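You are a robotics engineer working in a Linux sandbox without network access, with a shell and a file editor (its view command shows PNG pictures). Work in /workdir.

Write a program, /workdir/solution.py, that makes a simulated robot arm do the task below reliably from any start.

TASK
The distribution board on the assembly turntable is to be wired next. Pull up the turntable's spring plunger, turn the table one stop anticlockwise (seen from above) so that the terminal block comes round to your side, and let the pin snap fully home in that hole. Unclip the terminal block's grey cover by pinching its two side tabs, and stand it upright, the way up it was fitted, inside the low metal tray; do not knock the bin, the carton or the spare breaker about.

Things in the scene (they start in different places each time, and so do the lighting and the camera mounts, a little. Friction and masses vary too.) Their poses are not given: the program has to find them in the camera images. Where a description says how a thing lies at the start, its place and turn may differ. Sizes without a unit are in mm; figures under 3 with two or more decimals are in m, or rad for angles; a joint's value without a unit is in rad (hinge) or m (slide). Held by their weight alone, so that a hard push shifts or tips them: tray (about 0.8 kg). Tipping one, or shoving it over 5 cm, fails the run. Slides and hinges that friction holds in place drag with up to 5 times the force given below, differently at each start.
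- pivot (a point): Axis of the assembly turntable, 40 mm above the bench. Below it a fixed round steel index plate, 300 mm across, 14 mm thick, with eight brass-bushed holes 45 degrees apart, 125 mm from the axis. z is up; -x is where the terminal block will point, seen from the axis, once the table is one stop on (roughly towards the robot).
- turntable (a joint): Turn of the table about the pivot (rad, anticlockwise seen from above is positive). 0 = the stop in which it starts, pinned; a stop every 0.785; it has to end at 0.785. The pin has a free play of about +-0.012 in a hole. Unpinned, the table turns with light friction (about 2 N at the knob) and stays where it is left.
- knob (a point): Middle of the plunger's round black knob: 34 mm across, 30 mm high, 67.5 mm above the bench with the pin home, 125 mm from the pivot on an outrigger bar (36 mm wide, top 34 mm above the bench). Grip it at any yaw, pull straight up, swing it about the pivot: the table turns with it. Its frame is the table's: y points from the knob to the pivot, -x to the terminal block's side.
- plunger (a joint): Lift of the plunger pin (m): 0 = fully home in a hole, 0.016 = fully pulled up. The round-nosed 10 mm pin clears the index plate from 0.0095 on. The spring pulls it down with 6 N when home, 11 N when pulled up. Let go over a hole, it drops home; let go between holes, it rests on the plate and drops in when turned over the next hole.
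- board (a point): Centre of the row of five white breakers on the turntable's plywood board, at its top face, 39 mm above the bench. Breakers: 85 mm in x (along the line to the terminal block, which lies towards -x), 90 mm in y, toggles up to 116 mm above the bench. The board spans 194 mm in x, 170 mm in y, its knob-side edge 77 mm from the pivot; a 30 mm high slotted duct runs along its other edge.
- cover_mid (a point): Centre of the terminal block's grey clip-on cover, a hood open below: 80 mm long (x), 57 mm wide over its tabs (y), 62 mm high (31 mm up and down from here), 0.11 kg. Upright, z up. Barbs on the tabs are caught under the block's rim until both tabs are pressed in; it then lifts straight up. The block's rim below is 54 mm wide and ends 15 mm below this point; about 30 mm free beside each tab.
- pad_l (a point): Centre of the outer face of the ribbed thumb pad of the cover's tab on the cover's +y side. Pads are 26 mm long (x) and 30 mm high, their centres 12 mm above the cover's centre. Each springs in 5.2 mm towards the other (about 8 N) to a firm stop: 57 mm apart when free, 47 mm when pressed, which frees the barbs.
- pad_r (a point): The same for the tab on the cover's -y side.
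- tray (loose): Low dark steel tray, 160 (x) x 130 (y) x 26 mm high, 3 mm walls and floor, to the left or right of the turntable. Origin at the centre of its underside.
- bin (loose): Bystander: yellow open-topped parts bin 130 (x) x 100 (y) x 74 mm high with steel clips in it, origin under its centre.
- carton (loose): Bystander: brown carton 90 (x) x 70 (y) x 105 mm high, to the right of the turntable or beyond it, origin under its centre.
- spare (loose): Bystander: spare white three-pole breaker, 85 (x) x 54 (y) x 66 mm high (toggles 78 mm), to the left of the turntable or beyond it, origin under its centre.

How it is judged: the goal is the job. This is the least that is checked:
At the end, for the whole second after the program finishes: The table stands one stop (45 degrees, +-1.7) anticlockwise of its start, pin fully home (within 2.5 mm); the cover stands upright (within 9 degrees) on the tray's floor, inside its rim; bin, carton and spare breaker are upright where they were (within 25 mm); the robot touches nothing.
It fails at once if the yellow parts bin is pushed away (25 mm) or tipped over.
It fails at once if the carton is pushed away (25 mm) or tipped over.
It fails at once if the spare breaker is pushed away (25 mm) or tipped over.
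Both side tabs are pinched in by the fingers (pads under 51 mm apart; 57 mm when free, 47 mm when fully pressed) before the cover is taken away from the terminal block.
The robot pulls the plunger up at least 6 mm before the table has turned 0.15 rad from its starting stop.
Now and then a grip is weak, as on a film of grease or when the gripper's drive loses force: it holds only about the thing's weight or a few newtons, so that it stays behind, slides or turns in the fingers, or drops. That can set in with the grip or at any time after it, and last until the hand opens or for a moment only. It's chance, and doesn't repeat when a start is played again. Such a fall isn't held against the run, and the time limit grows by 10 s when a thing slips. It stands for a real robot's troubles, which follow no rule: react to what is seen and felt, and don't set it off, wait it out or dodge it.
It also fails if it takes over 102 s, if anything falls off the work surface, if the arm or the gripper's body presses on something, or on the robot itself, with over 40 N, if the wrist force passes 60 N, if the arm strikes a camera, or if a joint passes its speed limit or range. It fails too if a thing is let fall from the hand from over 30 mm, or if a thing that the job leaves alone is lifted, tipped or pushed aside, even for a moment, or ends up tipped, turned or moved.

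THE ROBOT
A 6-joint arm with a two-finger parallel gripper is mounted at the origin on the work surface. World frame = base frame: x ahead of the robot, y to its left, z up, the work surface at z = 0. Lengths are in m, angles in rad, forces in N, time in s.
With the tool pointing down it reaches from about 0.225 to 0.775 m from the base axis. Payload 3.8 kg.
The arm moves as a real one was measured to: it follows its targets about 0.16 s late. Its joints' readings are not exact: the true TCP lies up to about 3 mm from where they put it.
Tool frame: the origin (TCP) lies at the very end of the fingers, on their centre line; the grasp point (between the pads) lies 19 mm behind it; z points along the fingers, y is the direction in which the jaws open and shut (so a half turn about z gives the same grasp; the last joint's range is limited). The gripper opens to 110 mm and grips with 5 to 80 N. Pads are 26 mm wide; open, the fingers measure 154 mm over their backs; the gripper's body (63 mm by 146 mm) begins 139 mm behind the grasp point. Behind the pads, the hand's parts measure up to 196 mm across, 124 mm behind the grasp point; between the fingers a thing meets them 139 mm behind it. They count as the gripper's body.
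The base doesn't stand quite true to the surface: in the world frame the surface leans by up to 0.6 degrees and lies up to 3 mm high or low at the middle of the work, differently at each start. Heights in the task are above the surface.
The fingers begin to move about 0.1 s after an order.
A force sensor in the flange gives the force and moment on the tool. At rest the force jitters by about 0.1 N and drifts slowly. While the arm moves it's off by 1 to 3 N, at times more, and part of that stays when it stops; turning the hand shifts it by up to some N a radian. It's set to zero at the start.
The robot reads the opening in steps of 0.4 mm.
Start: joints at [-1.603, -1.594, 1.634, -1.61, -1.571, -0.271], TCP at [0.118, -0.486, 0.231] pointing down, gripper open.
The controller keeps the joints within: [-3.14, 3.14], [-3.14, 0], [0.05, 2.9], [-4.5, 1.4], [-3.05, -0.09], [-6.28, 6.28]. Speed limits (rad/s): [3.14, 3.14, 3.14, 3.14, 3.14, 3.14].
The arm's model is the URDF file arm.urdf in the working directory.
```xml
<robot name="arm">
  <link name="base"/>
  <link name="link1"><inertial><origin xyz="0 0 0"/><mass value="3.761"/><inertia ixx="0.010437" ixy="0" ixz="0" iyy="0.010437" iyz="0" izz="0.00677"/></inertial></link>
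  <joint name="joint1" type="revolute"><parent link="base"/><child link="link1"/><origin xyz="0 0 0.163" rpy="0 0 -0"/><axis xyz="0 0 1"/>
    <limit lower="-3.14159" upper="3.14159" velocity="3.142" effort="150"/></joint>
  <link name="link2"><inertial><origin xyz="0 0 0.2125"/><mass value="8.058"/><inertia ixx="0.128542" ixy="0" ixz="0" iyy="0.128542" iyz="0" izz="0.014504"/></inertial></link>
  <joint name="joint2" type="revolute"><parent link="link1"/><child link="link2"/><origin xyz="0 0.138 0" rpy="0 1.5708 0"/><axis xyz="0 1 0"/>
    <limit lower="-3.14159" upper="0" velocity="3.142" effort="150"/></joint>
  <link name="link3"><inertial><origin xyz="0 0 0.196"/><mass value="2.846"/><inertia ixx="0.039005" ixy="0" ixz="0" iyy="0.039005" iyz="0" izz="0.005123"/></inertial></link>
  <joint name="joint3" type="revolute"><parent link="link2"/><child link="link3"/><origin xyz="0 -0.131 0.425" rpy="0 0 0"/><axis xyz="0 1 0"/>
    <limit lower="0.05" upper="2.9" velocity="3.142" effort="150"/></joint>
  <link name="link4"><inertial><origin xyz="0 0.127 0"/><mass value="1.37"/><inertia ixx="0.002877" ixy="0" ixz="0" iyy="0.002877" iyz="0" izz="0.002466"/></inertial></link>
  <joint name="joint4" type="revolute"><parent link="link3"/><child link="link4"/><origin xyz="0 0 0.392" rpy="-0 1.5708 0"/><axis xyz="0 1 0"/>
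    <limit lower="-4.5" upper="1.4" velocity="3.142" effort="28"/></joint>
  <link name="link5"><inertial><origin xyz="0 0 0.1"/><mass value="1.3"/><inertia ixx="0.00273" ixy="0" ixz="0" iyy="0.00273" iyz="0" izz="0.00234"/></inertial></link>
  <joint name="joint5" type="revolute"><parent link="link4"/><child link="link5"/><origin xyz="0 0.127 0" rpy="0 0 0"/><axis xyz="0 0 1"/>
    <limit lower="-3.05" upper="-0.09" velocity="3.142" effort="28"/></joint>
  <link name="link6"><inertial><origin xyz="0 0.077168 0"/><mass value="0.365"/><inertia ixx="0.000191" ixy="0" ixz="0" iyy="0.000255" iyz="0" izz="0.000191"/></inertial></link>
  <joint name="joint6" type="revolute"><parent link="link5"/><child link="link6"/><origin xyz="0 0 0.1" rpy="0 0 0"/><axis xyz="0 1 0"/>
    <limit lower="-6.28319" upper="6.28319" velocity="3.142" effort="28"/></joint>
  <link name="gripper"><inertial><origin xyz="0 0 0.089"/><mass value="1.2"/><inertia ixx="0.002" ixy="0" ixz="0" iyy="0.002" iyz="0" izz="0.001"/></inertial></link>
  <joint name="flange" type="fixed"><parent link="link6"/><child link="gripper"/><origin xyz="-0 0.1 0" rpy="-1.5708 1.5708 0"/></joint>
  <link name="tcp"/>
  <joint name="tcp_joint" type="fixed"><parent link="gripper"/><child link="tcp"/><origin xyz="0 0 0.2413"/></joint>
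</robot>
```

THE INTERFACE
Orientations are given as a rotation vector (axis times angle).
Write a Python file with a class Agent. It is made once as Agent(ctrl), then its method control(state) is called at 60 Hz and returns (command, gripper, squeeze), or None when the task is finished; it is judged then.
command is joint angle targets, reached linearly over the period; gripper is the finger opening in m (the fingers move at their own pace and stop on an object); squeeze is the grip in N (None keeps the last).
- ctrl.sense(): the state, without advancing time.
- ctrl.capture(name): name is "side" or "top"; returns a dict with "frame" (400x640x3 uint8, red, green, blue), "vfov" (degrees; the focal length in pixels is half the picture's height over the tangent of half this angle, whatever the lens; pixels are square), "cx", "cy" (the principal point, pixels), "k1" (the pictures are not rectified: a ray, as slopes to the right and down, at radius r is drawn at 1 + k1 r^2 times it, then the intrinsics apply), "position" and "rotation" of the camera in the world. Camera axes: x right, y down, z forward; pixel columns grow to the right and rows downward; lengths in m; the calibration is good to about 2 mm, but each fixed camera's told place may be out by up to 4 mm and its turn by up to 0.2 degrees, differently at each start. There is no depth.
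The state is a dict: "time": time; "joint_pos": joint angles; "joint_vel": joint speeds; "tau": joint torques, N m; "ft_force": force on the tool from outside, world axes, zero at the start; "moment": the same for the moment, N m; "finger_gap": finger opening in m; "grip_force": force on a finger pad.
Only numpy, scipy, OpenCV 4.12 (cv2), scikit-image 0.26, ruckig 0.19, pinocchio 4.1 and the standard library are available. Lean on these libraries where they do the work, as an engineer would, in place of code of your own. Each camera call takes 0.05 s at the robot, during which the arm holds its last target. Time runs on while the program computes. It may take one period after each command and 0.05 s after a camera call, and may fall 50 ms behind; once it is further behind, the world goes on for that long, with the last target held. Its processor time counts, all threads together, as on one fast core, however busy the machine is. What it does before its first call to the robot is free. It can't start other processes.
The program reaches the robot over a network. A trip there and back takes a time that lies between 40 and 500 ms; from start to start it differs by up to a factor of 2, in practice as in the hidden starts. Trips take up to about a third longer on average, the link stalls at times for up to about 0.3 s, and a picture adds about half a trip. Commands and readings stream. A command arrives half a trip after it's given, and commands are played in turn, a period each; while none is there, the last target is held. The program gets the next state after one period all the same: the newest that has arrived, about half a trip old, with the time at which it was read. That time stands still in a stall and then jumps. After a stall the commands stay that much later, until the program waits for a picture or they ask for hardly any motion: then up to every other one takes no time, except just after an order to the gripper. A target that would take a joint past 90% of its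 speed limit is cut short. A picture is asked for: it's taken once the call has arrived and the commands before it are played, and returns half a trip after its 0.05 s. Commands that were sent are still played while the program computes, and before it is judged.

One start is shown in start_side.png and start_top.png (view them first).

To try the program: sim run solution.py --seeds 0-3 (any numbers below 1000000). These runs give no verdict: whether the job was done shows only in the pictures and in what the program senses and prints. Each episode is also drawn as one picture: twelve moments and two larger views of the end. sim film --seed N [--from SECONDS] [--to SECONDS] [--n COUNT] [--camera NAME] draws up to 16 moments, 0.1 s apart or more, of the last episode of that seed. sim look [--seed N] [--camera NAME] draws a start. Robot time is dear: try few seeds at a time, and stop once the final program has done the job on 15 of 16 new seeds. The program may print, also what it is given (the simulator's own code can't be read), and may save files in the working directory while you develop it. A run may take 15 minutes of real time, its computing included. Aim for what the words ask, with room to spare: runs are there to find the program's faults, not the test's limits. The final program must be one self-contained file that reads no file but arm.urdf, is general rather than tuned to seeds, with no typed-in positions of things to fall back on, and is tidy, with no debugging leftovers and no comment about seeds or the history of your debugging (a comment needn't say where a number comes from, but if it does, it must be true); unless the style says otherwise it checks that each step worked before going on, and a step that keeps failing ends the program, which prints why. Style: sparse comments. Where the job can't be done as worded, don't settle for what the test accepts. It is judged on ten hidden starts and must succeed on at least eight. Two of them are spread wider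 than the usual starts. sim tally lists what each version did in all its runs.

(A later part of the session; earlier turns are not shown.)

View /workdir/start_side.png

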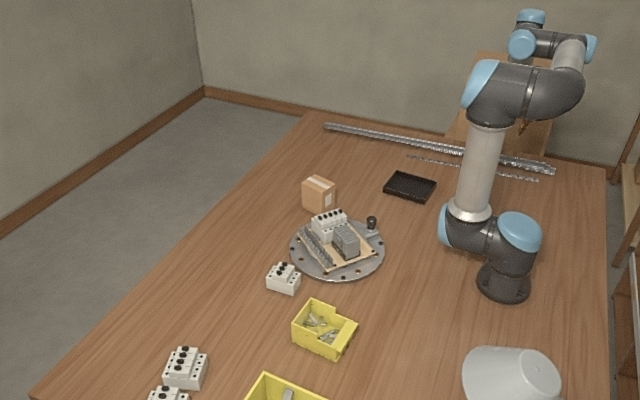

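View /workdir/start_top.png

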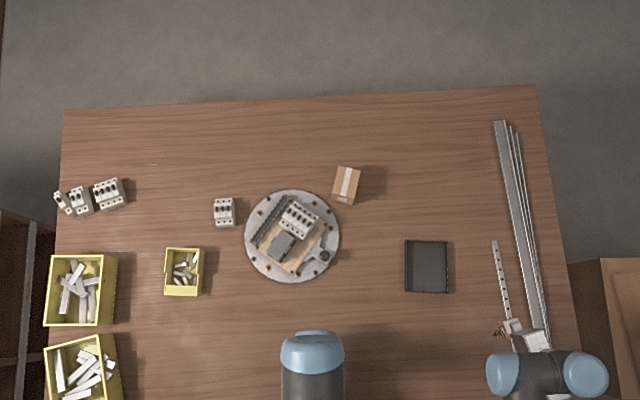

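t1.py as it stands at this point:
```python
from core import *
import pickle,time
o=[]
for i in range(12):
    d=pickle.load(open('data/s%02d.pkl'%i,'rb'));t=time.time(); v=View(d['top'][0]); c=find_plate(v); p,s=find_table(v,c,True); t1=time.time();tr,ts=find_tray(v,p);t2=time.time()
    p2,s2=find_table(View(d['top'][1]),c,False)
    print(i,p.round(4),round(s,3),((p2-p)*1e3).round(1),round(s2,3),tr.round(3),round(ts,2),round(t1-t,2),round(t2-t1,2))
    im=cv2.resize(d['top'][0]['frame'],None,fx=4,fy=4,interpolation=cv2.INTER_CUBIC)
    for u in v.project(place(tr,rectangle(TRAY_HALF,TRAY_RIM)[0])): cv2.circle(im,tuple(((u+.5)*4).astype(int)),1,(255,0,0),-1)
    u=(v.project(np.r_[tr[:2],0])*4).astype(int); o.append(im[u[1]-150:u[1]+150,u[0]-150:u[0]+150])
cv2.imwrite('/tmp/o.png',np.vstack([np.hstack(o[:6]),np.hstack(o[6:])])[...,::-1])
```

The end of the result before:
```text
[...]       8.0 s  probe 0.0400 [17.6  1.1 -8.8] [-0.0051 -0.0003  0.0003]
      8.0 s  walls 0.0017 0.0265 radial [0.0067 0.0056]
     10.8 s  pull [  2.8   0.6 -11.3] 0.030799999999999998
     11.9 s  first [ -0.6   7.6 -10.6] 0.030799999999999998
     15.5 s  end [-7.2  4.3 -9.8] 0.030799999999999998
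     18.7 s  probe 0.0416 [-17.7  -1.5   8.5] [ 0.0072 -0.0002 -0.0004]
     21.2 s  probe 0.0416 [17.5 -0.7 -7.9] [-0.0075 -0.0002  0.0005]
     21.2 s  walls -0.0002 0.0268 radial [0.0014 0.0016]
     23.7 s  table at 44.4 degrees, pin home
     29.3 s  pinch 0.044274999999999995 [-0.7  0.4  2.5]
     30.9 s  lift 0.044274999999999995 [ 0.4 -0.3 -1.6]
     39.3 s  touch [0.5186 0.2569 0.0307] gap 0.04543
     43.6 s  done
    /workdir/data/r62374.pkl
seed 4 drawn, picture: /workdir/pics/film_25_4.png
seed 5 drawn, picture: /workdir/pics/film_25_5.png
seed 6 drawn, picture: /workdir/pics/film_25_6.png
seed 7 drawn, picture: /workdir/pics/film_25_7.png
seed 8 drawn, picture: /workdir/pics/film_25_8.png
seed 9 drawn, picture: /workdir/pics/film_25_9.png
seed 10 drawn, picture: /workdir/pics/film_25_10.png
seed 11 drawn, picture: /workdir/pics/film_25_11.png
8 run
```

```bash
cd /workdir; python - <<'E'
import pickle,numpy as np
# drop distance keyed on each start's table x, for this experiment only
xs=[.6378,.4852,.6649,.6135,.5682,.5262,.5393,.6185]
ds=[.012,.03,.05,.075,.10,.135,-.09,-.06]
open('drop_a.py','w').write(f'''
def DROP(rng,s):
    d={ds}[int(np.argmin(abs(np.array({xs})-s.seen[0])))]
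    return d if d>0 else np.linalg.norm(np.r_[s.tray[:2],.086]-s.arm.position)+d
''')
E
cat full.py drop_a.py inject.py logger.py > dev_drop.py; sim run dev_drop.py --seeds 0-7 | grep -v -E "probe|walls|pull|first|end \[" | tee /tmp/out.txt
cat > crops.py <<'E'
import pickle,sys,re
from full import *
o=[]
for n in re.findall(r'/workdir/data/r\d+.pkl',open(sys.argv[1]).read()):
    log,shots,v=pickle.load(open(n,'rb'))
    g=[l for l in log if l[0]['finger_gap']>.05 and l[1][1]==.062]; p=g[0][2] if g else np.r_[v['tray'][:2],0]
    col=[]
    for s in shots[-2:]:
        c=View(s[2]).project(np.r_[p[:2],.04]).astype(int)-48
        col.append(cv2.resize(s[2]['frame'][c[1]:c[1]+96,c[0]:c[0]+96],None,fx=5,fy=5,interpolation=cv2.INTER_CUBIC))
    o.append(np.vstack(col))
while len(o)%4:o.append(o[0]*0)
cv2.imwrite('/tmp/o.png',np.vstack([np.hstack(o[i:i+4]) for i in range(0,len(o),4)])[...,::-1])
E
python crops.py /tmp/out.txt; mkdir -p sets; cp -r data sets/a
```

View /tmp/o.png

```text
seed 0: ran (35.53 s, 0.28 s of it while the program computed)
  peaks (forces smoothed over 0.04 s; joint_speed as a share of its limit): {'wrist_N': 33.47, 'joint_speed': 0.4}
  printed:
     21.4 s  table at 44.1 degrees, pin home
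     26.9 s  pinch 0.044274999999999995 [-0.8 -0.3  2.7]
     28.7 s  lift 0.044274999999999995 [ 0.5  0.3 -1.1]
    inject at 0.012
     30.6 s  lost the cover
     33.1 s  done
    /workdir/data/r7210.pkl
seed 1: ran (42.92 s, 0.26 s of it while the program computed)
  peaks (forces smoothed over 0.04 s; joint_speed as a share of its limit): {'wrist_N': 34.15, 'joint_speed': 0.4}
  printed:
     27.9 s  table at 44.4 degrees, pin home
     33.5 s  pinch 0.044274999999999995 [-0.9 -1.   3.3]
     35.1 s  lift 0.044274999999999995 [ 0.2  0.  -1.6]
    inject at 0.03
     37.5 s  lost the cover
     40.0 s  done
    /workdir/data/r85676.pkl
seed 2: ran (39.81 s, 0.24 s of it while the program computed)
  peaks (forces smoothed over 0.04 s; joint_speed as a share of its limit): {'wrist_N': 33.17, 'joint_speed': 0.39}
  printed:
     24.4 s  table at 44.4 degrees, pin home
     30.2 s  pinch 0.044274999999999995 [-0.7 -0.   2.4]
     32.1 s  lift 0.044274999999999995 [-0.2  0.1 -2.2]
    inject at 0.05
     34.5 s  lost the cover
     37.0 s  done
    /workdir/data/r22979.pkl
seed 3: ran (41.1 s, 0.28 s of it while the program computed)
  peaks (forces smoothed over 0.04 s; joint_speed as a share of its limit): {'wrist_N': 34.13, 'joint_speed': 0.4}
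  printed:
     25.8 s  table at 44.2 degrees, pin home
     31.5 s  pinch 0.044274999999999995 [-1.   0.3  3.1]
     33.2 s  lift 0.044274999999999995 [-0.   0.3 -1.6]
    inject at 0.075
     35.7 s  lost the cover
     38.2 s  done
    /workdir/data/r25939.pkl
seed 4: ran (36.22 s, 0.26 s of it while the program computed)
  peaks (forces smoothed over 0.04 s; joint_speed as a share of its limit): {'wrist_N': 34.32, 'joint_speed': 0.54}
  printed:
     21.9 s  table at 44.2 degrees, pin home
     27.0 s  pinch 0.044274999999999995 [-1.3  1.1  3.1]
     28.6 s  lift 0.044274999999999995 [-0.3 -0.3 -0.9]
    inject at 0.1
     31.1 s  lost the cover
     33.6 s  done
    /workdir/data/r54239.pkl
seed 5: ran (37.37 s, 0.15 s of it while the program computed)
  peaks (forces smoothed over 0.04 s; joint_speed as a share of its limit): {'wrist_N': 34.39, 'joint_speed': 0.51}
  printed:
     23.0 s  table at 44.5 degrees, pin home
     28.3 s  pinch 0.044274999999999995 [-1.5  0.3  3.4]
     29.9 s  lift 0.044274999999999995 [-0.6 -0.4 -1.5]
    inject at 0.135
     32.7 s  lost the cover
     34.9 s  done
    /workdir/data/r46244.pkl
seed 6: ran (38.75 s, 0.2 s of it while the program computed)
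  peaks (forces smoothed over 0.04 s; joint_speed as a share of its limit): {'wrist_N': 34.31, 'joint_speed': 0.51}
  printed:
     22.8 s  table at 44.3 degrees, pin home
     28.2 s  pinch 0.044274999999999995 [-1.2 -0.   3.6]
     29.9 s  lift 0.044274999999999995 [-0.1 -0.4 -1.2]
    inject at 0.2801578748563909
     34.3 s  lost the cover
     36.1 s  done
    /workdir/data/r36481.pkl
seed 7: stopped at 35.85 s: the force at the wrist passed 60 N (35.85 s, 0.21 s of it while the program computed)
  peaks (forces smoothed over 0.04 s; joint_speed as a share of its limit): {'wrist_N': 60.34, 'joint_speed': 0.39}
  printed:
     23.4 s  table at 44.4 degrees, pin home
     28.8 s  pinch 0.044274999999999995 [-0.8  0.2  2.8]
     30.4 s  lift 0.044274999999999995 [-0.   0.  -1.9]
    inject at 0.24388955248715732
     35.4 s  touch [0.4515 0.3562 0.0654] gap 0.044274999999999995
seed 0 drawn, picture: /workdir/pics/film_33_0.png
seed 1 drawn, picture: /workdir/pics/film_33_1.png
seed 2 drawn, picture: /workdir/pics/film_33_2.png
seed 3 drawn, picture: /workdir/pics/film_33_3.png
seed 4 drawn, picture: /workdir/pics/film_33_4.png
seed 5 drawn, picture: /workdir/pics/film_33_5.png
seed 6 drawn, picture: /workdir/pics/film_33_6.png
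seed 7 drawn, picture: /workdir/pics/film_33_7.png
8 run
```

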